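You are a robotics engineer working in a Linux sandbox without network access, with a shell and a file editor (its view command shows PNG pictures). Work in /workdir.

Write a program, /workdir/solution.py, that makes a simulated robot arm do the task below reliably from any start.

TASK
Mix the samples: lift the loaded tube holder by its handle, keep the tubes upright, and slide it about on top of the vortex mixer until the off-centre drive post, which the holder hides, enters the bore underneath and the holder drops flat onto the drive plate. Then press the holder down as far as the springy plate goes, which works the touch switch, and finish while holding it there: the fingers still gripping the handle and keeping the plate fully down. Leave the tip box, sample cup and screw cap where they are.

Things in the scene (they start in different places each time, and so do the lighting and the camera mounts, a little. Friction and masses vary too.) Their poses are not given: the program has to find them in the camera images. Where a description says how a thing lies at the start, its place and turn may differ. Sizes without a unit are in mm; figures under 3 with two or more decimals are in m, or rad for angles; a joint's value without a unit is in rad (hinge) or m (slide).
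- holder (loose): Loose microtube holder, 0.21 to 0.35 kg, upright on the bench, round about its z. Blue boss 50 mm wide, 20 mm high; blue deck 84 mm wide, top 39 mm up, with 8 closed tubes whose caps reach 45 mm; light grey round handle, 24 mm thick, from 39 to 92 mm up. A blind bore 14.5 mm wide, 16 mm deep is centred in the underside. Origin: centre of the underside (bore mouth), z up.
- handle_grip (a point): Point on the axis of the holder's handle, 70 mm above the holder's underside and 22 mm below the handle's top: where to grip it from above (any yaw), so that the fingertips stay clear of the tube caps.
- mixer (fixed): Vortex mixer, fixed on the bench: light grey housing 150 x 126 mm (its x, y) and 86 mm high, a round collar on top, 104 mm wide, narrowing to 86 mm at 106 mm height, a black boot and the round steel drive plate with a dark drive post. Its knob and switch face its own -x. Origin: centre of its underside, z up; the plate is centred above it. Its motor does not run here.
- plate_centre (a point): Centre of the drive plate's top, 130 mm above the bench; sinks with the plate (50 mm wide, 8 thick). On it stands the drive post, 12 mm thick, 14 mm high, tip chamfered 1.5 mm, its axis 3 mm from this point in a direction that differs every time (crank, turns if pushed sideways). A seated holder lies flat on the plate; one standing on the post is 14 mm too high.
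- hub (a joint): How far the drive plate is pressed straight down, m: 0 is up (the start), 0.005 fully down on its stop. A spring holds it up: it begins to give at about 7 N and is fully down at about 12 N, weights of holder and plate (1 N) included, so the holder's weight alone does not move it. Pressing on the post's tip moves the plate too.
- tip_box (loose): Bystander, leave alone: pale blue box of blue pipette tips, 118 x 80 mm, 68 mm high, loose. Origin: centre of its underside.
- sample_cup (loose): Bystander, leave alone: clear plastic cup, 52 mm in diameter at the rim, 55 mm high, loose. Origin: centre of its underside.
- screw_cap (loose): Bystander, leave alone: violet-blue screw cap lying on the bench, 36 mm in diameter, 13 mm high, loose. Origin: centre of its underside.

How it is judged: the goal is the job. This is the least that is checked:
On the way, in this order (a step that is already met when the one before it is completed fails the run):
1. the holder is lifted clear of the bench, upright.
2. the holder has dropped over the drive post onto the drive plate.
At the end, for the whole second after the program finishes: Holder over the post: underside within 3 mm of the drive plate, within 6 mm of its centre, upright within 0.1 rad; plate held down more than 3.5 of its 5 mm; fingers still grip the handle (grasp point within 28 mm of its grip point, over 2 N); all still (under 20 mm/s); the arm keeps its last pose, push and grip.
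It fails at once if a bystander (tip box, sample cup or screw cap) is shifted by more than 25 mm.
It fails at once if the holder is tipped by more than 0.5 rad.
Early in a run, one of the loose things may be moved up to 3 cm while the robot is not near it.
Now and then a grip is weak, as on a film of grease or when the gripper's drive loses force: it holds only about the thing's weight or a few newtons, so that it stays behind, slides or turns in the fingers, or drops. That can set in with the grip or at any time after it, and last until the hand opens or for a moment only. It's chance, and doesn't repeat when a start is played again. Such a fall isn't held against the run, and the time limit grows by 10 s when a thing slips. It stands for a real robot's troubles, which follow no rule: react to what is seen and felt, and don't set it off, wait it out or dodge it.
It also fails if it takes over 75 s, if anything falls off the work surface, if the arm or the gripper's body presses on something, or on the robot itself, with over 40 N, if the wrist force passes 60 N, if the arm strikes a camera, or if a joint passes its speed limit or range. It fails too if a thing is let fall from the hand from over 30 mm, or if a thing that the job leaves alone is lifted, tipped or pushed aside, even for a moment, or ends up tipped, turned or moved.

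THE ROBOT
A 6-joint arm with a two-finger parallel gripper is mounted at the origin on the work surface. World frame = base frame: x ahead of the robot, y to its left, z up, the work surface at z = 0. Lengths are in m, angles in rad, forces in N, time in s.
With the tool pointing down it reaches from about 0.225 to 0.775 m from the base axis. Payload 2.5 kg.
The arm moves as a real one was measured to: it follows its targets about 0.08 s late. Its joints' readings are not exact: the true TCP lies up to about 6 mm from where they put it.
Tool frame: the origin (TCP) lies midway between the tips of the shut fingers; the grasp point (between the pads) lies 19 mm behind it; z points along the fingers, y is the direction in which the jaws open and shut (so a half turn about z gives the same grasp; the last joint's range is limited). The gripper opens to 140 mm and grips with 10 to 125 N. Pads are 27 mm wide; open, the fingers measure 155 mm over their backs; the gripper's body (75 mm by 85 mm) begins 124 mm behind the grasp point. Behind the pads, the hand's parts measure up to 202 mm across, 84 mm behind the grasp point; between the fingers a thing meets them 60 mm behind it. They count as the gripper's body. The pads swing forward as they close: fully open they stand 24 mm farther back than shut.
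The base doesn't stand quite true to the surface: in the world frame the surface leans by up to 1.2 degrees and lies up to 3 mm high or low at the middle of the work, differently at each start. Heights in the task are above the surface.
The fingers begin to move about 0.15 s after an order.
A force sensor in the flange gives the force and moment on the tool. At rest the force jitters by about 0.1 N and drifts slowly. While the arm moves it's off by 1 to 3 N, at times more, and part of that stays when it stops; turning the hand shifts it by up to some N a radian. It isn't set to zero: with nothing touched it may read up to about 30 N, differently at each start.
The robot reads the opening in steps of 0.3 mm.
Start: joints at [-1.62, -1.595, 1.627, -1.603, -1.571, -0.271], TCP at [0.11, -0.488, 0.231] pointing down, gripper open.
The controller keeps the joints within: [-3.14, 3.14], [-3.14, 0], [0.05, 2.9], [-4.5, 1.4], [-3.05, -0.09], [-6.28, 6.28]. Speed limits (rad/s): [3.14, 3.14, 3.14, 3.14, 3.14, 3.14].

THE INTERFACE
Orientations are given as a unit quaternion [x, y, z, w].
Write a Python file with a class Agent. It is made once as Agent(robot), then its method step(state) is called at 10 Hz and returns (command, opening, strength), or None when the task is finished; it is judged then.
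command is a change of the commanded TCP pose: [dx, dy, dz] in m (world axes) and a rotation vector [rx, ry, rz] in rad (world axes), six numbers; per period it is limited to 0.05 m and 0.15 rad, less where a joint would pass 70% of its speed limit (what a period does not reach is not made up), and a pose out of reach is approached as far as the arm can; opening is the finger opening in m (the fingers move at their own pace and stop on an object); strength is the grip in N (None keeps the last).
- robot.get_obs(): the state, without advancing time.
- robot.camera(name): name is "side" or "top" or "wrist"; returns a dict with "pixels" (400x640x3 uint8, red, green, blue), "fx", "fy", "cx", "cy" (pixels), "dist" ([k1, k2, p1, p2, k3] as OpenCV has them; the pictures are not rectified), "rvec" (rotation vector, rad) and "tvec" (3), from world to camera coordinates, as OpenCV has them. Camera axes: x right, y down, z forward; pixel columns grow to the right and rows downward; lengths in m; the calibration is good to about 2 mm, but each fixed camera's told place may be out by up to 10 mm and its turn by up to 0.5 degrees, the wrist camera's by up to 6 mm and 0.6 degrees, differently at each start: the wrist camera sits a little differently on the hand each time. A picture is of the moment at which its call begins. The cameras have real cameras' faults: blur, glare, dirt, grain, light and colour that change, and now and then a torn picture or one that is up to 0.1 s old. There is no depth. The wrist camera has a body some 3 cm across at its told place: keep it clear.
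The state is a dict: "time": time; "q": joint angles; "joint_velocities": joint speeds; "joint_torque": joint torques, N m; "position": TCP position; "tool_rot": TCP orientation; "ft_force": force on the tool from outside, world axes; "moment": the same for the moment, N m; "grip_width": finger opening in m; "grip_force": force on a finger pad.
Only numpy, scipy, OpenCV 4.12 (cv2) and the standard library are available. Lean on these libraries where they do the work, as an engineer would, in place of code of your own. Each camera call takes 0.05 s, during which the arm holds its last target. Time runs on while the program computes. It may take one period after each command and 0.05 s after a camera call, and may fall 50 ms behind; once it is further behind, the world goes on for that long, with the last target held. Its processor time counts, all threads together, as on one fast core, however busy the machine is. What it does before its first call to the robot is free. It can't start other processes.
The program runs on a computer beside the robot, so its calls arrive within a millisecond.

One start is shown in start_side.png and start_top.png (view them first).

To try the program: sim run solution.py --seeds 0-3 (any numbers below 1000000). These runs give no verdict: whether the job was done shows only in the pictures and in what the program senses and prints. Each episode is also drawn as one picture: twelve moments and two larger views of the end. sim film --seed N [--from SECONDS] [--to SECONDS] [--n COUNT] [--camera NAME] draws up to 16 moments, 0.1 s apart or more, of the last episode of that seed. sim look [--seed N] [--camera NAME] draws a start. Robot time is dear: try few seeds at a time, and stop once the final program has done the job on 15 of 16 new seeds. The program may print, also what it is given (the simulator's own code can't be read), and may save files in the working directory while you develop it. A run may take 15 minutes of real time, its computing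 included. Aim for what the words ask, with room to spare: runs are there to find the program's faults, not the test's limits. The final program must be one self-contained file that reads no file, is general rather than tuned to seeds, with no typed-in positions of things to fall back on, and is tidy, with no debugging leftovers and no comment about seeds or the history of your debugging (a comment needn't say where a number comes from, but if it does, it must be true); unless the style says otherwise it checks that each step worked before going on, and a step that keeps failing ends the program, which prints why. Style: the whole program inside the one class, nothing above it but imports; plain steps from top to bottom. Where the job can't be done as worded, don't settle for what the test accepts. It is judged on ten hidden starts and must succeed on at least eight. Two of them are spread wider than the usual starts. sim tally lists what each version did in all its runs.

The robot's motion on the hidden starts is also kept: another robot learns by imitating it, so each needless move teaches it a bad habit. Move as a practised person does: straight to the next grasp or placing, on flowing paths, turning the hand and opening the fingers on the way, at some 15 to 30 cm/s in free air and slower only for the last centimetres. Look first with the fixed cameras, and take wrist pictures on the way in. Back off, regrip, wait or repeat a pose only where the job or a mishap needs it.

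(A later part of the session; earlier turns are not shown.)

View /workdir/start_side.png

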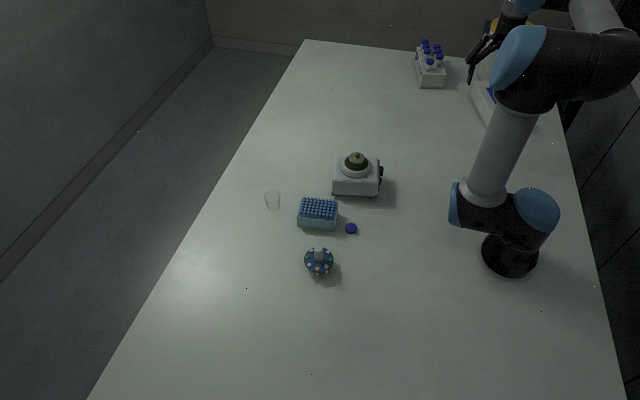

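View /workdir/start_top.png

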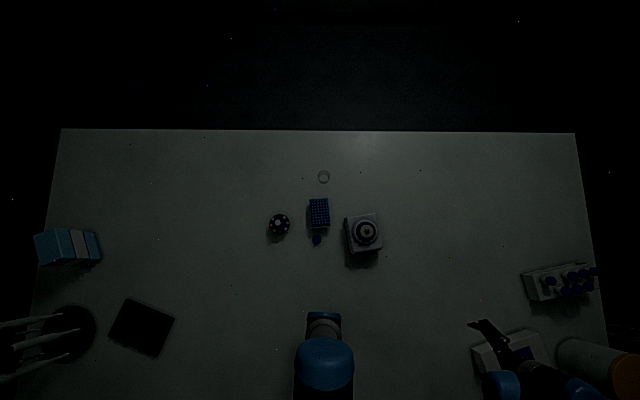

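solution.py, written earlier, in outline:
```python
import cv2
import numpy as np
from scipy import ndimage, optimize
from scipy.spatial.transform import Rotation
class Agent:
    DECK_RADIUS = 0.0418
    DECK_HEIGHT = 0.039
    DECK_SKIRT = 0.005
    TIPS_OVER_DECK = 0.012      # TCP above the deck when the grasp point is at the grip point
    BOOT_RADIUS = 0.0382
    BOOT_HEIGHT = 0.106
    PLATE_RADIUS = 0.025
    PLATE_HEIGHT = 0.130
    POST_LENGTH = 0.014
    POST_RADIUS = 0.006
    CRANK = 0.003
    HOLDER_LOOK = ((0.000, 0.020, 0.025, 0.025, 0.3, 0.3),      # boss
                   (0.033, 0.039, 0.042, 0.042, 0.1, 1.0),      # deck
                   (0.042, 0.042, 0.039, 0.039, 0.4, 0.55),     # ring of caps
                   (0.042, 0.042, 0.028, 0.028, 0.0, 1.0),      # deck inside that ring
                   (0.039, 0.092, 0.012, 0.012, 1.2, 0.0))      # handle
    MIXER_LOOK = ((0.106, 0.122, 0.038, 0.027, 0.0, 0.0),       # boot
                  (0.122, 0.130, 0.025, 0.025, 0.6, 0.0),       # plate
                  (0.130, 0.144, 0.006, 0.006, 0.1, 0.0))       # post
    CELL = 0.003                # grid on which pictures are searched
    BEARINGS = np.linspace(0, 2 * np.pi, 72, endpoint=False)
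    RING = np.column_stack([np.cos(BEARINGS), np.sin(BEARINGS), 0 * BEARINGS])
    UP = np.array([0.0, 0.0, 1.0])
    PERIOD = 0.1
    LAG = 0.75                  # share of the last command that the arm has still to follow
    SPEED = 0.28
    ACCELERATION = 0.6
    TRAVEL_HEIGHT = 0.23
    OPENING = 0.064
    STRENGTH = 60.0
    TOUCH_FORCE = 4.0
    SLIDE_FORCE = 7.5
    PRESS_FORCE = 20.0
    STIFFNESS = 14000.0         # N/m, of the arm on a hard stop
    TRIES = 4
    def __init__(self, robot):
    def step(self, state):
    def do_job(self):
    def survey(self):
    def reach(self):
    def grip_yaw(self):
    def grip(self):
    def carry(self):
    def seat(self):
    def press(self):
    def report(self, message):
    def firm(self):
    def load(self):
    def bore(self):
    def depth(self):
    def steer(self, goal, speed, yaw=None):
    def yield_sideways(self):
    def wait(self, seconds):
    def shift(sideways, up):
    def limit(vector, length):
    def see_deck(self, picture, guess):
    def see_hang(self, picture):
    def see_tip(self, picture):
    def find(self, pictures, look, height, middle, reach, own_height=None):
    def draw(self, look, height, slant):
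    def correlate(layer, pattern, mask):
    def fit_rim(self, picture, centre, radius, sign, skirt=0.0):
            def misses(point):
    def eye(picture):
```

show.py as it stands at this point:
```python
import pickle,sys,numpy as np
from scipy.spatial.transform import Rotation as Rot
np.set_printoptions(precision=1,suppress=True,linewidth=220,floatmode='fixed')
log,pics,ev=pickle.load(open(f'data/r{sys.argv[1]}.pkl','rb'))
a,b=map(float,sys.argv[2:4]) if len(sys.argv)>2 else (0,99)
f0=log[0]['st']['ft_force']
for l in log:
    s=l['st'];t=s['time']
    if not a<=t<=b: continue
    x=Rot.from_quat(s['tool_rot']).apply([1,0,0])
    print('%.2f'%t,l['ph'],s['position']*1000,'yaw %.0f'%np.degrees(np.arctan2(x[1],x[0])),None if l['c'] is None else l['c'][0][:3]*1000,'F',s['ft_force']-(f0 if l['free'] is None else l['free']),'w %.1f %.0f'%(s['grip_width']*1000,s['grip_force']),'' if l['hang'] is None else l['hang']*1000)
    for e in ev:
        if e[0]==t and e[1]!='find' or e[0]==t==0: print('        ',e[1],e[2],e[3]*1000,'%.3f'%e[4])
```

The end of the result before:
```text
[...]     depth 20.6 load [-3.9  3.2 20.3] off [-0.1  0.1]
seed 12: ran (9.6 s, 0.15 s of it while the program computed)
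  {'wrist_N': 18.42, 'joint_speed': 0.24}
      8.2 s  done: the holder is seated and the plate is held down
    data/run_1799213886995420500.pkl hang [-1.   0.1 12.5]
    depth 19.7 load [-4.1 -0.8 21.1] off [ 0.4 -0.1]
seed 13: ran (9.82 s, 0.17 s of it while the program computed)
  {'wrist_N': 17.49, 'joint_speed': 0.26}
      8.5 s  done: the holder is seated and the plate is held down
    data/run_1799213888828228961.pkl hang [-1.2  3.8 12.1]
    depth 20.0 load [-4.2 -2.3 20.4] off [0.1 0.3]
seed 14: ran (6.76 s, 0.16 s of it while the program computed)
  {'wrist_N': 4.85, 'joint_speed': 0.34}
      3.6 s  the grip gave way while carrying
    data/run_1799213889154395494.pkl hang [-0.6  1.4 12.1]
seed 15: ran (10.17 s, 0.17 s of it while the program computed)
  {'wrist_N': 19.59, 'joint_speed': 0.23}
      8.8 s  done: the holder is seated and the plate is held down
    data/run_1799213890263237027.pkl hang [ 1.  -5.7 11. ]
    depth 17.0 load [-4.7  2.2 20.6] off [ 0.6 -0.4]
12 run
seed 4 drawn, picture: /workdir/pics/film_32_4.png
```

```bash
cd /workdir; python3 show.py 10 3.3 5.2; echo; python3 show.py 14 2.4 4.4; echo;  python3 show.py 7 1 4; echo; python3 show.py 15 3.5 9
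cat > pp.py <<'E'
import pickle,sys,numpy as np,cv2
log,pics,ev=pickle.load(open(f'data/r{sys.argv[1]}.pkl','rb'))
a,b=map(float,sys.argv[2:4])
P=[p for p in pics if a<=p[0]<=b]
P=[P[int(i)] for i in np.unique(np.linspace(0,len(P)-1,9).round())]
T=[]
for t,n,st,c in P:
    im=c['pixels'][...,::-1].copy();cv2.putText(im,'%.2f'%t,(5,20),0,.7,(0,0,255),2);T.append(im)
while len(T)%3:T.append(T[0]*0)
cv2.imwrite(f'pics/pp{sys.argv[1]}.png',np.vstack([np.hstack(T[i:i+3]) for i in range(0,len(T),3)]))
E
python3 pp.py 7 1 5;python3 pp.py 14 2.5 4.4
```

View /workdir/pics/pp7.png

```text
3.30 do_job/reach [492.7 114.9 131.1] yaw -38 [  1.1   1.4 -17.5] F [-1.9 -0.7  1.7] w 63.9 0 
3.40 do_job/reach [494.9 118.7 110.2] yaw -38 [ -0.5  -1.3 -13.9] F [ 0.9 -1.1 -0.7] w 63.9 0 
3.50 do_job/reach [495.5 119.5  93.3] yaw -38 [ -0.1  -0.6 -14.0] F [-0.0 -0.9 -0.3] w 63.9 0 
3.60 do_job/reach [495.4 118.7  79.2] yaw -38 [ -0.3  -0.4 -12.1] F [-0.1 -1.0  0.2] w 63.9 0 
3.70 do_job/reach [495.2 118.1  65.8] yaw -38 [ 0.1  0.0 -6.3] F [-1.1 -0.9  1.9] w 63.9 0 
3.80 do_job/grip [494.8 117.9  55.3] yaw -38 [0.0 0.0 0.0] F [-0.0 -1.7  1.2] w 63.9 0 
3.90 do_job/grip [494.8 117.8  50.6] yaw -38 [0.0 0.0 0.0] F [-0.2 -1.0 -0.6] w 63.9 0 
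4.00 do_job/grip [495.0 117.8  50.3] yaw -38 [0.0 0.0 0.0] F [ 0.4 -0.8 -0.0] w 54.2 0 
4.10 do_job/grip [495.0 117.8  50.3] yaw -38 [0.0 0.0 0.0] F [-1.2 -2.5  0.4] w 29.2 0 
4.20 do_job/grip [495.2 117.9  50.4] yaw -38 [0.0 0.0 0.0] F [ 0.1 -1.4  0.3] w 4.2 0 
4.30 do_job/grip [495.1 117.9  50.4] yaw -38 [0.0 0.0 0.0] F [ 0.0 -0.9  0.9] w 0.0 0 
4.40 do_job/grip [495.1 117.9  50.4] yaw -38 [0.0 0.0 0.0] F [ 0.2 -1.0  0.9] w 0.0 0 
4.50 do_job/grip [495.1 117.8  50.4] yaw -38 [0.0 0.0 0.0] F [-0.0 -0.9  0.9] w 0.0 0 
4.60 do_job/grip [495.1 117.9  50.4] yaw -38 [0.0 0.0 0.0] F [ 0.1 -1.0  0.8] w 0.0 0 
4.70 do_job/grip [495.1 117.8  50.4] yaw -38 [0.0 0.0 0.0] F [-0.1 -1.2  0.8] w 0.0 0 
4.80  [495.1 117.9  50.4] yaw -38 [0.0 0.0 0.0] F [-0.1 -1.1  0.8] w 0.0 0 
4.95  [495.1 117.9  50.4] yaw -38 [0.0 0.0 0.0] F [ 0.1 -1.0  0.9] w 0.0 0 
5.10  [495.1 117.9  50.4] yaw -38 [0.0 0.0 0.0] F [-0.1 -0.8  0.8] w 0.0 0 

2.46 do_job/reach [ 471.5 -298.1   92.1] yaw 51 [ -0.3  -0.5 -14.0] F [-0.0  1.0 -1.0] w 63.9 0 
2.56 do_job/reach [ 470.4 -299.5   78.1] yaw 49 [ -0.3  -0.3 -10.8] F [1.0 0.6 0.5] w 63.9 0 
2.66 do_job/reach [ 470.0 -299.9   65.1] yaw 48 [ 0.2  0.0 -4.6] F [ 0.3 -0.0 -0.8] w 63.9 0 
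2.76 do_job/grip [ 469.7 -300.0   56.0] yaw 47 [0.0 0.0 0.0] F [ 0.2  0.1 -0.5] w 63.9 0 
2.86 do_job/grip [ 469.8 -300.0   52.3] yaw 47 [0.0 0.0 0.0] F [ 0.0  1.2 -1.1] w 63.9 0 
2.96 do_job/grip [ 469.9 -300.1   52.1] yaw 47 [0.0 0.0 0.0] F [ 0.1  1.4 -0.4] w 54.2 0 
3.06 do_job/grip [ 469.9 -300.2   52.2] yaw 47 [0.0 0.0 0.0] F [0.1 1.4 0.5] w 29.2 1 
3.16 do_job/carry [ 470.0 -300.3   52.3] yaw 47 [0.0 0.0 8.4] F [0.6 1.3 1.3] w 22.0 58 [-0.7  1.5 12.0]
         rim 0.0418 [ 470.7 -301.8   40.3] 0.764
3.31 do_job/carry [ 469.6 -299.8   54.5] yaw 47 [ 0.0  0.0 16.8] F [ 0.9  1.0 -3.6] w 21.7 58 [-0.7  1.5 12.0]
3.41 do_job/carry [ 469.6 -299.8   64.7] yaw 47 [ 0.0  0.0 25.2] F [ 1.1  1.9 -4.5] w 22.0 50 [-0.6  1.4 12.1]
         rim 0.0418 [ 470.2 -301.2   52.6] 0.764
3.56  [ 469.5 -299.8   84.5] yaw 47 [0.0 0.0 0.0] F [ 1.0  1.5 -5.4] w 22.5 36 [-0.6  1.4 12.1]
3.71  [ 470.2 -300.5  102.6] yaw 47 [0.0 0.0 0.0] F [ 0.3  0.7 -3.0] w 21.4 22 [-0.6  1.4 12.1]
3.86  [ 470.0 -300.2  102.6] yaw 47 [0.0 0.0 0.0] F [ 0.6  0.5 -1.1] w 0.0 0 [-0.6  1.4 12.1]
4.01  [ 469.9 -300.2  102.6] yaw 47 [0.0 0.0 0.0] F [ 0.5  0.5 -0.8] w 0.0 0 [-0.6  1.4 12.1]
4.16  [ 469.9 -300.2  102.6] yaw 47 [0.0 0.0 0.0] F [ 0.3  0.6 -0.8] w 0.0 0 [-0.6  1.4 12.1]
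4.31  [ 469.9 -300.2  102.6] yaw 47 [0.0 0.0 0.0] F [ 0.3  0.5 -0.9] w 0.0 0 [-0.6  1.4 12.1]

1.09 do_job/reach [ 233.4 -371.8  230.1] yaw -33 [20.4 19.2 -0.0] F [-1.6  0.9 -0.4] w 63.9 0 
1.19 do_job/reach [ 253.8 -352.6  230.1] yaw -26 [20.4 19.2 -0.0] F [-1.1 -0.0 -0.3] w 63.9 0 
1.29 do_job/reach [ 274.1 -333.4  230.1] yaw -19 [20.4 19.2 -0.0] F [-1.9  0.5  0.4] w 63.9 0 
1.39 do_job/reach [ 294.5 -314.2  230.0] yaw -12 [20.4 19.2 -0.0] F [-2.3  0.0 -2.3] w 63.9 0 
1.49 do_job/reach [ 314.8 -295.0  230.0] yaw -5 [20.4 19.2 -0.0] F [-1.6  1.0  0.8] w 63.9 0 
1.59 do_job/reach [ 335.2 -275.7  230.0] yaw 2 [20.4 19.2  0.0] F [-2.3 -1.4  0.6] w 63.9 0 
1.69 do_job/reach [ 355.5 -256.5  230.0] yaw 9 [20.4 19.2 -0.0] F [-3.1  0.1 -0.2] w 63.9 0 
1.79 do_job/reach [ 375.9 -237.3  230.0] yaw 17 [20.4 19.2  0.0] F [-3.2 -3.9  2.0] w 63.9 0 
1.89 do_job/reach [ 396.2 -218.1  230.0] yaw 24 [20.3 19.2 -1.9] F [-2.0 -0.1 -1.4] w 63.9 0 
1.99 do_job/reach [ 416.6 -199.0  229.5] yaw 31 [19.7 18.6 -7.0] F [-1.2  0.7 -1.0] w 63.9 0 
2.09 do_job/reach [ 436.8 -180.0  226.1] yaw 38 [19.2 18.1 -9.3] F [-3.8 -1.1  1.6] w 63.9 0 
2.19 do_job/reach [ 456.3 -161.5  218.7] yaw 45 [ 18.6  17.6 -11.3] F [-4.0 -1.1 -0.9] w 63.9 0 
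2.29 do_job/reach [ 475.3 -143.4  208.9] yaw 52 [ 18.0  17.0 -13.0] F [-3.3  0.4 -0.0] w 63.9 0 
         rim 0.0418 [549.3 -69.0  39.3] 0.778
2.44 do_job/reach [ 495.0 -124.8  196.6] yaw 59 [ 16.4  17.3 -14.8] F [-4.2 -0.2  2.9] w 63.9 0 
2.54 do_job/reach [ 511.5 -108.9  183.8] yaw 63 [ 12.6  13.3 -13.8] F [-3.4 -0.2  0.8] w 63.9 0 
         rim 0.0418 [550.3 -70.2  39.7] 0.819
2.69 do_job/reach [527.6 -91.6 168.4] yaw 66 [  8.9   7.7 -18.5] F [-3.2 -2.0  2.7] w 63.9 0 
2.79 do_job/reach [538.5 -80.9 154.1] yaw 66 [  4.9   4.6 -24.1] F [-3.4  0.2  1.3] w 63.9 0 
         rim 0.0418 [550.4 -70.9  39.6] 0.889
2.94 do_job/reach [547.2 -73.3 133.1] yaw 65 [  1.4   1.1 -17.3] F [-3.7 -1.7  2.6] w 63.9 0 
3.04 do_job/reach [550.2 -69.9 112.3] yaw 65 [ -0.6  -1.2 -13.9] F [-3.2 -0.3  0.1] w 63.9 0 
3.14 do_job/reach [551.1 -69.3  95.5] yaw 65 [ -0.2  -0.6 -14.0] F [-2.5 -0.8 -0.7] w 63.9 0 
3.24 do_job/reach [550.9 -70.2  81.4] yaw 65 [ -0.3  -0.3 -12.4] F [-3.6 -1.4  0.3] w 63.9 0 
3.34 do_job/reach [550.6 -70.7  68.0] yaw 65 [ 0.1  0.1 -6.6] F [-3.8 -0.8  0.4] w 63.9 0 
3.44 do_job/grip [550.2 -70.9  57.2] yaw 65 [0.0 0.0 0.0] F [-4.5  0.0  0.9] w 63.9 0 
3.54 do_job/grip [550.2 -70.9  52.2] yaw 65 [0.0 0.0 0.0] F [-4.0 -0.4  0.1] w 63.9 0 
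3.64 do_job/grip [550.4 -70.9  51.8] yaw 65 [0.0 0.0 0.0] F [-4.4 -0.1  0.1] w 54.2 0 
3.74 do_job/grip [550.3 -70.8  51.9] yaw 65 [0.0 0.0 0.0] F [-5.3 -0.4 -0.7] w 29.2 0 
3.84 do_job/carry [550.7 -71.1  52.2] yaw 65 [0.0 0.0 8.4] F [-3.5 -1.4  2.2] w 21.4 59 [-13.7  -0.5  13.2]
         rim 0.0418 [544.5 -83.2  39.0] 0.625
3.99 do_job/carry [550.0 -70.7  54.2] yaw 65 [ 0.0  0.0 16.8] F [-2.7 -0.4 -4.8] w 21.4 58 [-13.7  -0.5  13.2]

3.52 do_job/reach [607.1 125.2 149.7] yaw -65 [  5.6   5.3 -22.5] F [-2.2 -0.9  1.4] w 63.9 0 
3.62 do_job/reach [614.6 133.0 132.8] yaw -65 [  1.4   1.3 -16.4] F [-1.3  0.5  2.6] w 63.9 0 
         rim 0.0418 [618.0 135.7  41.5] 0.861
3.77 do_job/reach [619.0 137.7 111.0] yaw -65 [ -1.5  -2.2 -13.8] F [-1.4  0.2  2.0] w 63.9 0 
3.88 do_job/reach [619.4 137.8  96.3] yaw -65 [ -0.3  -0.4 -14.0] F [-1.1  1.3 -0.4] w 63.9 0 
3.98 do_job/reach [618.5 136.5  82.3] yaw -65 [ -0.3  -0.5 -12.0] F [-0.4  0.1  1.6] w 63.9 0 
4.08 do_job/reach [618.1 135.9  68.9] yaw -65 [ 0.2  0.1 -6.2] F [-1.0  1.0  0.5] w 63.9 0 
4.17 do_job/grip [617.7 135.6  58.5] yaw -65 [0.0 0.0 0.0] F [-1.0  0.1 -0.4] w 63.9 0 
4.28 do_job/grip [617.7 135.7  53.8] yaw -65 [0.0 0.0 0.0] F [-1.4 -0.1  0.2] w 63.9 0 
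4.38 do_job/grip [617.9 135.7  53.5] yaw -65 [0.0 0.0 0.0] F [-1.3  0.1  0.9] w 54.2 0 
4.47 do_job/grip [617.9 135.6  53.6] yaw -65 [0.0 0.0 0.0] F [-3.0 -1.0  1.4] w 29.2 0 
4.58 do_job/carry [618.3 135.8  53.9] yaw -65 [0.0 0.0 8.4] F [-1.1  0.3  2.3] w 21.7 58 [ 0.9 -5.7 11.5]
         rim 0.0418 [623.8 137.4  42.4] 0.792
4.72 do_job/carry [617.6 135.7  55.9] yaw -65 [ 0.0  0.0 16.8] F [-0.2  0.4 -3.9] w 21.7 58 [ 0.9 -5.7 11.5]
4.83 do_job/carry [617.4 135.7  66.0] yaw -65 [ 0.0  0.0 25.2] F [-0.5  0.4 -4.6] w 21.7 58 [ 0.9 -5.6 11.5]
         rim 0.0418 [622.9 137.3  54.5] 0.792
4.97 do_job/carry [617.4 135.7  85.8] yaw -65 [-1.5 -7.5 21.7] F [-1.3 -0.2 -6.1] w 21.7 58 [ 0.9 -5.6 11.5]
5.08 do_job/carry [617.5 133.5 108.7] yaw -65 [ -3.0 -14.9  18.0] F [-0.2  0.4 -0.0] w 21.7 58 [ 0.9 -5.6 11.5]
5.17 do_job/carry [615.7 124.2 129.7] yaw -65 [ -4.5 -22.0  13.8] F [ 1.2  1.5 -1.8] w 21.7 58 [ 0.8 -5.7 11.7]
         rim 0.0418 [621.2 125.9 118.1] 0.806
5.33 do_job/carry [611.9 106.8 147.6] yaw -65 [ -5.1 -24.9  11.6] F [-0.6  2.2 -3.0] w 21.7 59 [ 0.8 -5.7 11.7]
5.42 do_job/carry [607.6  85.1 160.0] yaw -65 [ -5.2 -25.2  11.1] F [-0.7  0.4 -0.6] w 21.7 59 [ 0.8 -5.7 11.7]
5.53 do_job/carry [602.6  60.2 171.7] yaw -65 [ -5.3 -25.5  10.4] F [-0.8  1.1 -2.4] w 21.7 59 [ 0.8 -5.7 11.7]
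5.62 do_job/carry [597.4  34.9 182.6] yaw -65 [ -5.3 -25.8   9.5] F [-0.9  0.8 -4.5] w 21.7 59 [ 0.8 -5.7 11.7]
5.72 do_job/carry [592.1   9.4 192.8] yaw -65 [ -4.2 -20.6   6.6] F [-0.9  0.1 -3.2] w 21.7 59 [ 0.8 -5.7 11.7]
5.83 do_job/carry [587.1 -14.8 201.5] yaw -65 [ -2.6 -21.3   4.8] F [-1.6 -1.4 -2.1] w 21.7 59 [ 0.8 -5.6 11.7]
         rim 0.0418 [592.6 -13.2 189.8] 0.611
         rim 0.0382 [ 574.4 -176.9  102.6] 0.972
         rim 0.025 [ 574.2 -176.9  124.5] 0.903
         tip 0 [ 571.7 -175.8  140.6] 0.164
5.97 do_job/carry [582.9 -37.0 208.0] yaw -65 [ -2.8 -21.6   3.4] F [-0.3  2.6 -3.5] w 21.7 59 [ 0.8 -5.6 11.6]
         rim 0.0418 [588.4 -35.3 196.4] 0.611
         rim 0.0382 [ 574.4 -175.7  102.6] 1.000
         rim 0.025 [ 574.1 -176.4  124.1] 0.972
         tip 0 [ 571.6 -174.9  140.6] 0.141
6.12 do_job/carry [580.3 -58.3 212.4] yaw -65 [ -2.9 -21.7   1.6] F [-1.2  2.9 -2.5] w 21.7 59 [ 0.7 -5.7 11.7]
         rim 0.0418 [585.7 -56.6 200.6] 0.500
         rim 0.0382 [ 574.2 -175.5  102.4] 1.000
         rim 0.025 [ 573.9 -175.9  124.9] 1.000
         tip 0 [ 571.2 -174.9  140.4] 0.119
6.28 do_job/carry [577.5 -79.9 215.2] yaw -65 [ -3.0 -21.8   0.6] F [ 0.4  2.0 -0.2] w 21.7 59 [ 0.8 -5.6 11.6]
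         rim 0.0418 [582.9 -78.3 203.6] 0.556
         rim 0.0382 [ 573.9 -175.2  102.5] 1.000
         rim 0.025 [ 573.6 -175.6  125.3] 0.986
         tip 0 [ 570.9 -174.7  140.5] 0.097
6.42 do_job/carry [ 574.5 -101.6  216.5] yaw -65 [ -2.9 -21.3  -4.6] F [-0.1  1.2 -1.1] w 21.7 59 [ 0.8 -5.6 11.6]
         rim 0.0418 [ 579.9 -100.0  204.9] 0.556
         rim 0.0382 [ 573.6 -174.9  102.8] 0.986
         rim 0.025 [ 573.3 -175.3  125.6] 1.000
         tip 0 [ 570.7 -174.2  140.8] 0.075
6.58 do_job/carry [ 571.7 -123.3  215.6] yaw -65 [ -2.6 -18.2  -5.6] F [-2.1  2.8 -1.2] w 21.7 59 [ 0.8 -5.6 11.6]
6.67 do_job/carry [ 568.9 -142.5  210.9] yaw -65 [ -1.8 -12.8  -4.4] F [-0.3  0.5 -2.0] w 21.7 59 [ 0.8 -5.6 11.6]
6.78 do_job/carry [ 566.4 -159.3  205.6] yaw -65 [-0.8 -6.9 -3.2] F [-2.6  0.4 -2.5] w 21.7 59 [ 0.8 -5.6 11.6]
6.88 do_job/seat [ 564.8 -170.6  201.4] yaw -65 [ 0.0 -0.3 -2.5] F [0.0 0.0 0.0] w 21.7 59 [ 0.8 -5.6 11.6]
6.97 do_job/seat [ 564.2 -175.9  198.3] yaw -65 [ 0.0 -0.1 -2.5] F [ 0.1  0.1 -0.4] w 21.7 59 [ 0.8 -5.6 11.6]
7.08 do_job/seat [ 564.2 -176.5  195.8] yaw -65 [ 0.0  0.1 -2.5] F [ 0.5 -0.2  0.3] w 21.7 59 [ 0.8 -5.6 11.6]
7.17 do_job/seat [ 564.2 -176.4  193.3] yaw -65 [-0.0  0.0 -2.0] F [ 0.5 -0.5 -0.3] w 21.7 59 [ 0.8 -5.6 11.6]
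7.28 do_job/seat [ 564.2 -176.3  191.0] yaw -65 [-0.0 -0.0 -2.0] F [ 0.3 -0.3 -0.1] w 21.7 59 [ 0.8 -5.6 11.6]
7.38 do_job/seat [ 564.2 -176.3  189.0] yaw -65 [-0.0  0.0 -2.0] F [ 0.1 -0.1 -0.1] w 21.7 59 [ 0.8 -5.6 11.6]
7.47 do_job/seat [ 564.2 -176.3  187.0] yaw -65 [ 0.0  0.0 -2.0] F [-0.2  0.4  0.1] w 21.7 59 [ 0.8 -5.6 11.6]
7.58 do_job/seat [ 564.2 -176.3  185.0] yaw -65 [ 0.0  0.0 -2.0] F [-0.1  0.6 -0.1] w 21.7 59 [ 0.8 -5.6 11.6]
7.67 do_job/seat [ 564.2 -176.3  183.0] yaw -65 [ 0.0  0.0 -2.0] F [-0.6  0.2 -0.3] w 21.7 59 [ 0.8 -5.6 11.6]
7.78 do_job/seat [ 564.2 -176.3  181.0] yaw -65 [ 0.0  0.0 -2.0] F [ 0.0 -0.0 -0.5] w 21.7 59 [ 0.8 -5.6 11.6]
7.88 do_job/press [ 564.2 -176.3  179.0] yaw -65 [ 0.0  0.0 -1.0] F [-0.5  0.1  5.2] w 21.7 59 [ 1.0 -5.7 11.2]
         rim 0.0418 [ 569.8 -174.8  167.9] 0.556
8.03 do_job/press [ 564.4 -176.4  177.8] yaw -65 [ 0.0  0.0 -0.9] F [-2.0  1.1  7.0] w 21.7 59 [ 1.0 -5.7 11.2]
8.12 do_job/press [ 564.4 -176.5  176.9] yaw -65 [ 0.0  0.0 -0.9] F [-2.0  1.2  7.6] w 21.7 59 [ 1.0 -5.7 11.2]
8.22 do_job/press [ 564.4 -176.5  176.1] yaw -65 [ 0.0  0.0 -0.8] F [-1.8  0.9  9.0] w 21.7 59 [ 1.0 -5.7 11.2]
8.32 do_job/press [ 564.5 -176.5  175.3] yaw -65 [ 0.0  0.0 -0.8] F [-2.2  1.4  9.4] w 21.7 59 [ 1.0 -5.7 11.2]
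8.43 do_job/press [ 564.5 -176.5  174.6] yaw -65 [ 0.0  0.0 -0.7] F [-2.3  0.9  9.7] w 21.7 59 [ 1.0 -5.7 11.2]
8.53 do_job/press [ 564.5 -176.5  173.9] yaw -65 [ 0.0  0.0 -0.7] F [-2.4  0.7 10.9] w 21.7 60 [ 1.0 -5.7 11.2]
8.62 do_job/press [ 564.6 -176.6  173.6] yaw -65 [-0.1  0.1 -0.0] F [-4.8  2.4 19.6] w 21.7 60 [ 1.0 -5.7 11.2]
8.72 do_job/press [ 564.7 -176.6  173.6] yaw -65 [-0.1  0.1 -0.0] F [-5.4  2.6 21.3] w 21.7 60 [ 1.0 -5.7 11.2]
8.82  [ 564.6 -176.6  173.6] yaw -65 None F [-4.7  2.2 20.6] w 21.7 60 [ 1.0 -5.7 11.0]
         rim 0.0418 [ 570.2 -175.1  162.6] 0.597
```

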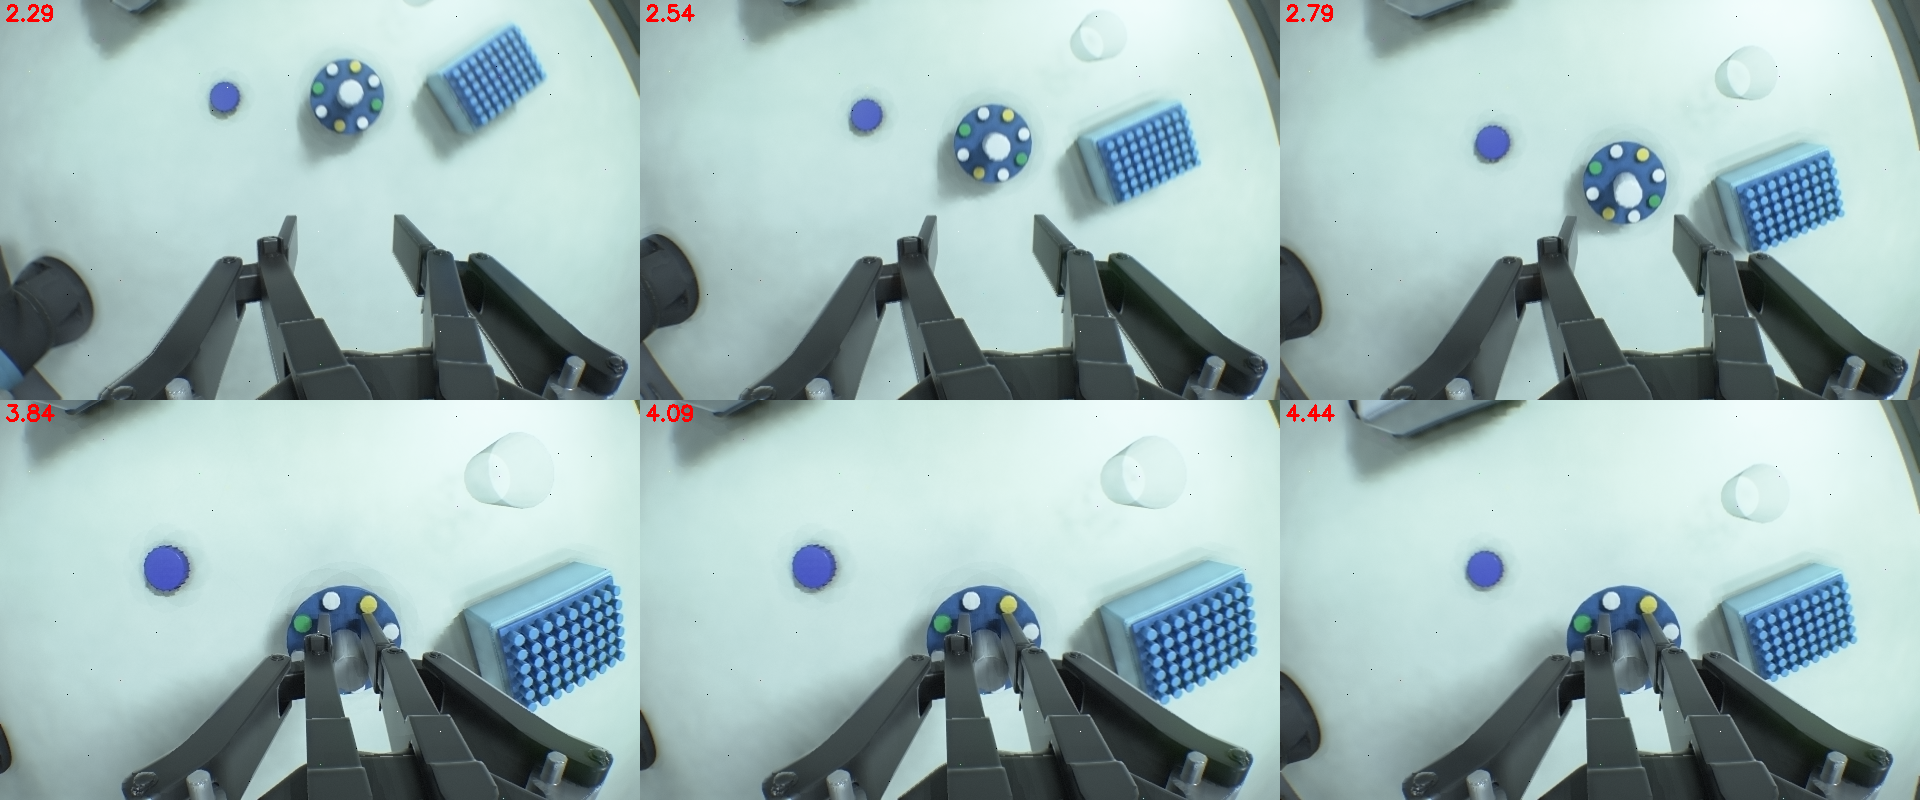

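```bash
cd /workdir; python3 pp.py 10 1 5; python3 show.py 10 2.4 3.4; sim film --seed 10 --from 2.4 --to 3.9 --n 16 --camera wrist;  sim film --seed 7 --from 2.4 --to 3.9 --n 16 --camera wrist
```

View /workdir/pics/pp14.png

```text
2.45 do_job/reach [409.1 -13.4 225.1] yaw -44 [14.0 22.3 -9.5] F [-0.9 -1.3  1.4] w 63.9 0 
2.55 do_job/reach [423.3   9.3 217.4] yaw -43 [ 13.6  21.6 -11.4] F [ 0.5 -1.4  2.0] w 63.9 0 
2.65 do_job/reach [437.2  31.5 207.4] yaw -41 [ 13.1  20.9 -13.2] F [ 0.1 -1.6 -1.0] w 63.9 0 
         rim 0.0418 [495.0 119.3  37.2] 0.806
2.80 do_job/reach [451.5  54.4 194.9] yaw -40 [ 13.4  19.6 -14.8] F [-0.5 -1.1  0.1] w 63.9 0 
2.90 do_job/reach [464.1  73.5 182.1] yaw -39 [ 10.3  15.3 -13.9] F [ 0.5 -1.7 -0.6] w 63.9 0 
         rim 0.0418 [495.1 118.4  38.0] 0.764
3.05 do_job/reach [477.1  93.2 166.6] yaw -39 [  7.0   9.3 -18.4] F [-0.6 -1.5  0.4] w 63.9 0 
3.15 do_job/reach [485.9 105.7 152.2] yaw -38 [  3.7   5.4 -24.3] F [-1.1 -2.1  1.1] w 63.9 0 
         rim 0.0418 [495.1 117.9  38.2] 0.861
3.30 do_job/reach [492.7 114.9 131.1] yaw -38 [  1.1   1.4 -17.5] F [-1.9 -0.7  1.7] w 63.9 0 
3.40 do_job/reach [494.9 118.7 110.2] yaw -38 [ -0.5  -1.3 -13.9] F [ 0.9 -1.1 -0.7] w 63.9 0 
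picture: /workdir/pics/part_0_10.png
picture: /workdir/pics/part_1_7.png
```

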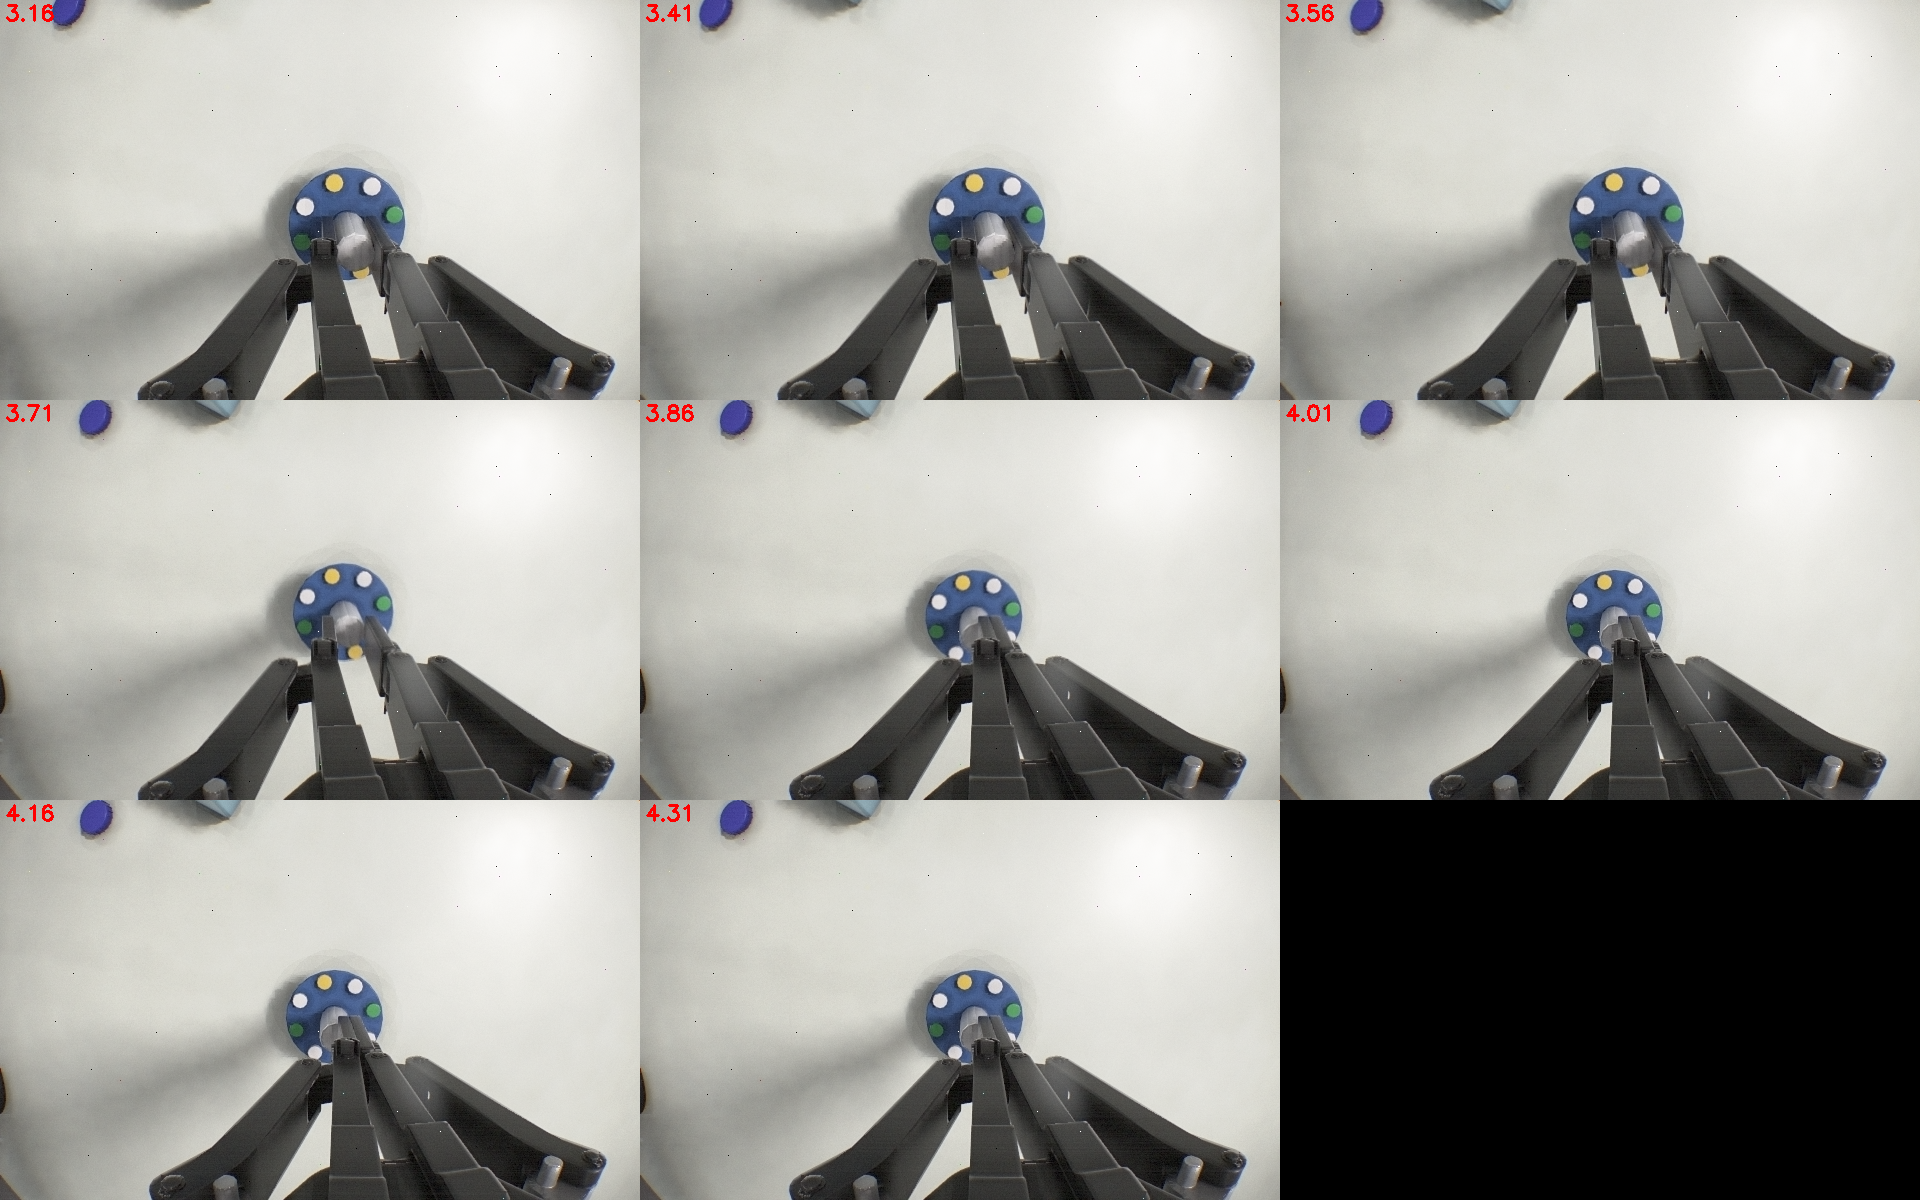

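View /workdir/pics/part_0_10.png

View /workdir/pics/part_1_7.png

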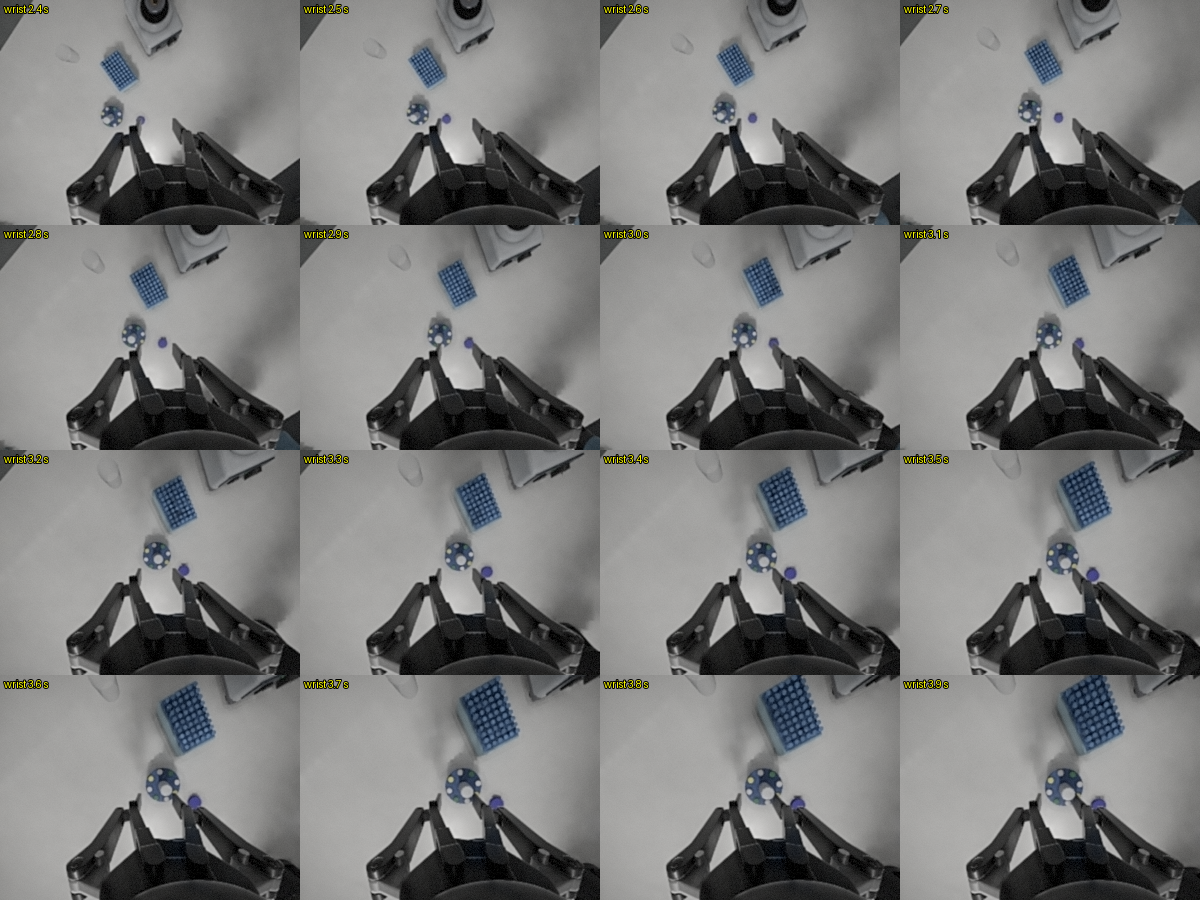

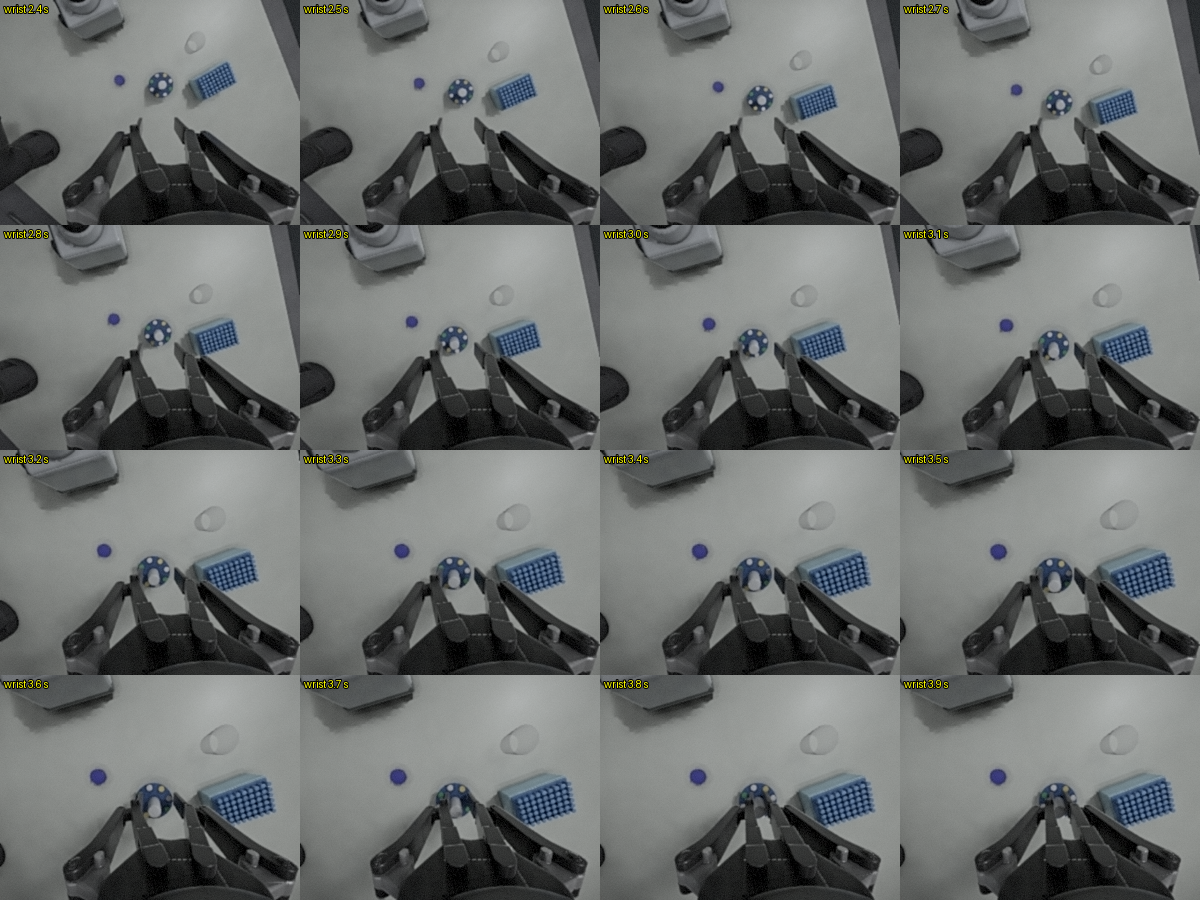

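```bash
cd /workdir; cat > t1.py <<'E'
import pickle,numpy as np,glob,time
from solution import Agent
np.set_printoptions(precision=1,suppress=True,linewidth=220)
a=Agent(None);rng=np.random.default_rng(0)
for k in range(16):
    log,pics,ev=pickle.load(open(f'data/r{k}.pkl','rb'));d=log[-1]['deck'];o=[]
    print(k,'survey',[round(float(e[4]),2) for e in ev if e[0]==0],end=' ')
    for t,n,st,c in [p for p in pics if p[1]=='wrist'][:5]:
        if st['position'][2]>.1 and st['grip_width']<.03: continue
        r,s=a.find([c],a.HOLDER_LOOK,d[2],d[:2]+rng.uniform(-.05,.05,2),.13,a.DECK_HEIGHT)
        p,q=a.fit_rim(c,r,a.DECK_RADIUS,1,a.DECK_SKIRT);o.append('%.2f/%.2f/%.0f'%(s,q,1000*np.linalg.norm(p-d)))
    print(*o,end=' | false: ')
    m=log[-1]['tip']
    for t,n,st,c in [p for p in pics if p[1]=='wrist'][-4:-3]:
      for z in (.039,.11,.17):
        r,s=a.find([c],a.HOLDER_LOOK,z,m[:2],.08,a.DECK_HEIGHT)
        p,q=a.fit_rim(c,r,a.DECK_RADIUS,1,a.DECK_SKIRT);print('%.2f/%.2f'%(s,q),end=' ')
    print()
E
python3 t1.py
```

```text
0 survey [0.56, 0.88] 0.44/0.53/5 0.47/0.72/2 0.55/0.81/0 0.58/0.88/1 0.52/0.79/2 | false: 0.46/0.35 0.24/1.00 0.55/0.36 
1 survey [0.72, 0.86] 0.60/0.79/28 0.68/0.62/9 0.75/0.88/1 0.72/0.89/0 0.74/0.94/0 | false: 0.18/0.28 0.25/0.43 0.31/0.75 
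2 survey [0.62, 0.91] 0.36/0.47/9 0.23/0.58/1 0.55/0.75/0 0.59/0.81/0 0.51/0.76/1 | false: 0.21/0.28 0.24/1.00 0.32/0.60 
3 survey [0.71, 0.8] 0.71/0.74/3 0.65/0.78/1 0.73/0.83/0 0.65/0.81/1 0.50/0.71/1 | false: 0.14/0.35 0.23/1.00 0.32/0.68 
4 survey [0.68, 0.87] 0.75/0.82/4 0.65/0.88/2 0.69/0.85/1 0.77/0.85/0 0.55/0.71/1 | false: 0.22/0.28 0.30/0.22 0.32/0.26 
5 survey [0.67, 0.85] 0.72/0.82/3 0.69/0.85/2 0.74/0.92/1 0.63/0.83/0 0.43/0.65/2 | false: 0.19/0.31 0.28/1.00 0.29/0.50 
6 survey [0.7, 0.87] 0.59/0.72/4 0.54/0.64/4 0.59/0.75/1 0.67/0.88/0 0.47/0.74/2 | false: 0.26/0.26 0.23/1.00 0.29/0.40 
7 survey [0.71, 0.83] 0.72/0.78/2 0.69/0.81/1 0.74/0.89/0 0.34/0.61/14 0.36/0.62/18 | false: 0.15/0.31 0.24/1.00 0.36/0.74 
8 survey [0.66, 0.81] 0.60/0.64/6 0.53/0.76/5 0.58/0.72/1 0.64/0.81/1 0.70/0.89/0 | false: 0.27/0.19 0.27/0.19 0.29/0.31 
9 survey [0.66, 0.83] 0.70/0.75/3 0.62/0.76/2 0.64/0.85/1 0.59/0.83/0 0.44/0.69/3 | false: 0.22/0.25 0.39/0.22 0.29/0.58 
10 survey [0.74, 0.88] 0.63/0.81/2 0.60/0.78/1 0.70/0.85/0 0.50/0.85/22 0.53/0.85/22 | false: 0.35/0.22 -0.00/0.00 -0.00/0.00 
11 survey [0.61, 0.79] 0.35/0.46/13 0.47/0.57/8 0.49/0.74/2 0.56/0.89/1 0.57/0.94/0 | false: 0.41/0.28 0.23/0.28 0.33/0.56 
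12 survey [0.45, 0.73] 0.74/0.85/1 0.72/0.90/1 0.72/0.88/0 0.50/0.68/1 0.51/0.71/12 | false: 0.26/0.35 0.22/0.31 0.26/0.60 
13 survey [0.7, 0.71] 0.73/0.75/1 0.74/0.82/1 0.74/0.90/0 0.50/0.69/5 0.51/0.69/12 | false: 0.20/0.25 0.20/0.25 0.26/0.24 
14 survey [0.64, 0.75] 0.69/0.74/5 0.71/0.75/3 0.69/0.89/1 0.61/0.90/0 0.48/0.76/2 | false: 0.33/0.22 -0.00/0.15 0.00/0.00 
15 survey [0.45, 0.69] 0.41/0.58/4 0.44/0.72/2 0.67/0.83/1 0.52/0.86/0 0.33/0.79/6 | false: 0.20/0.32 0.29/1.00 0.34/0.76
```

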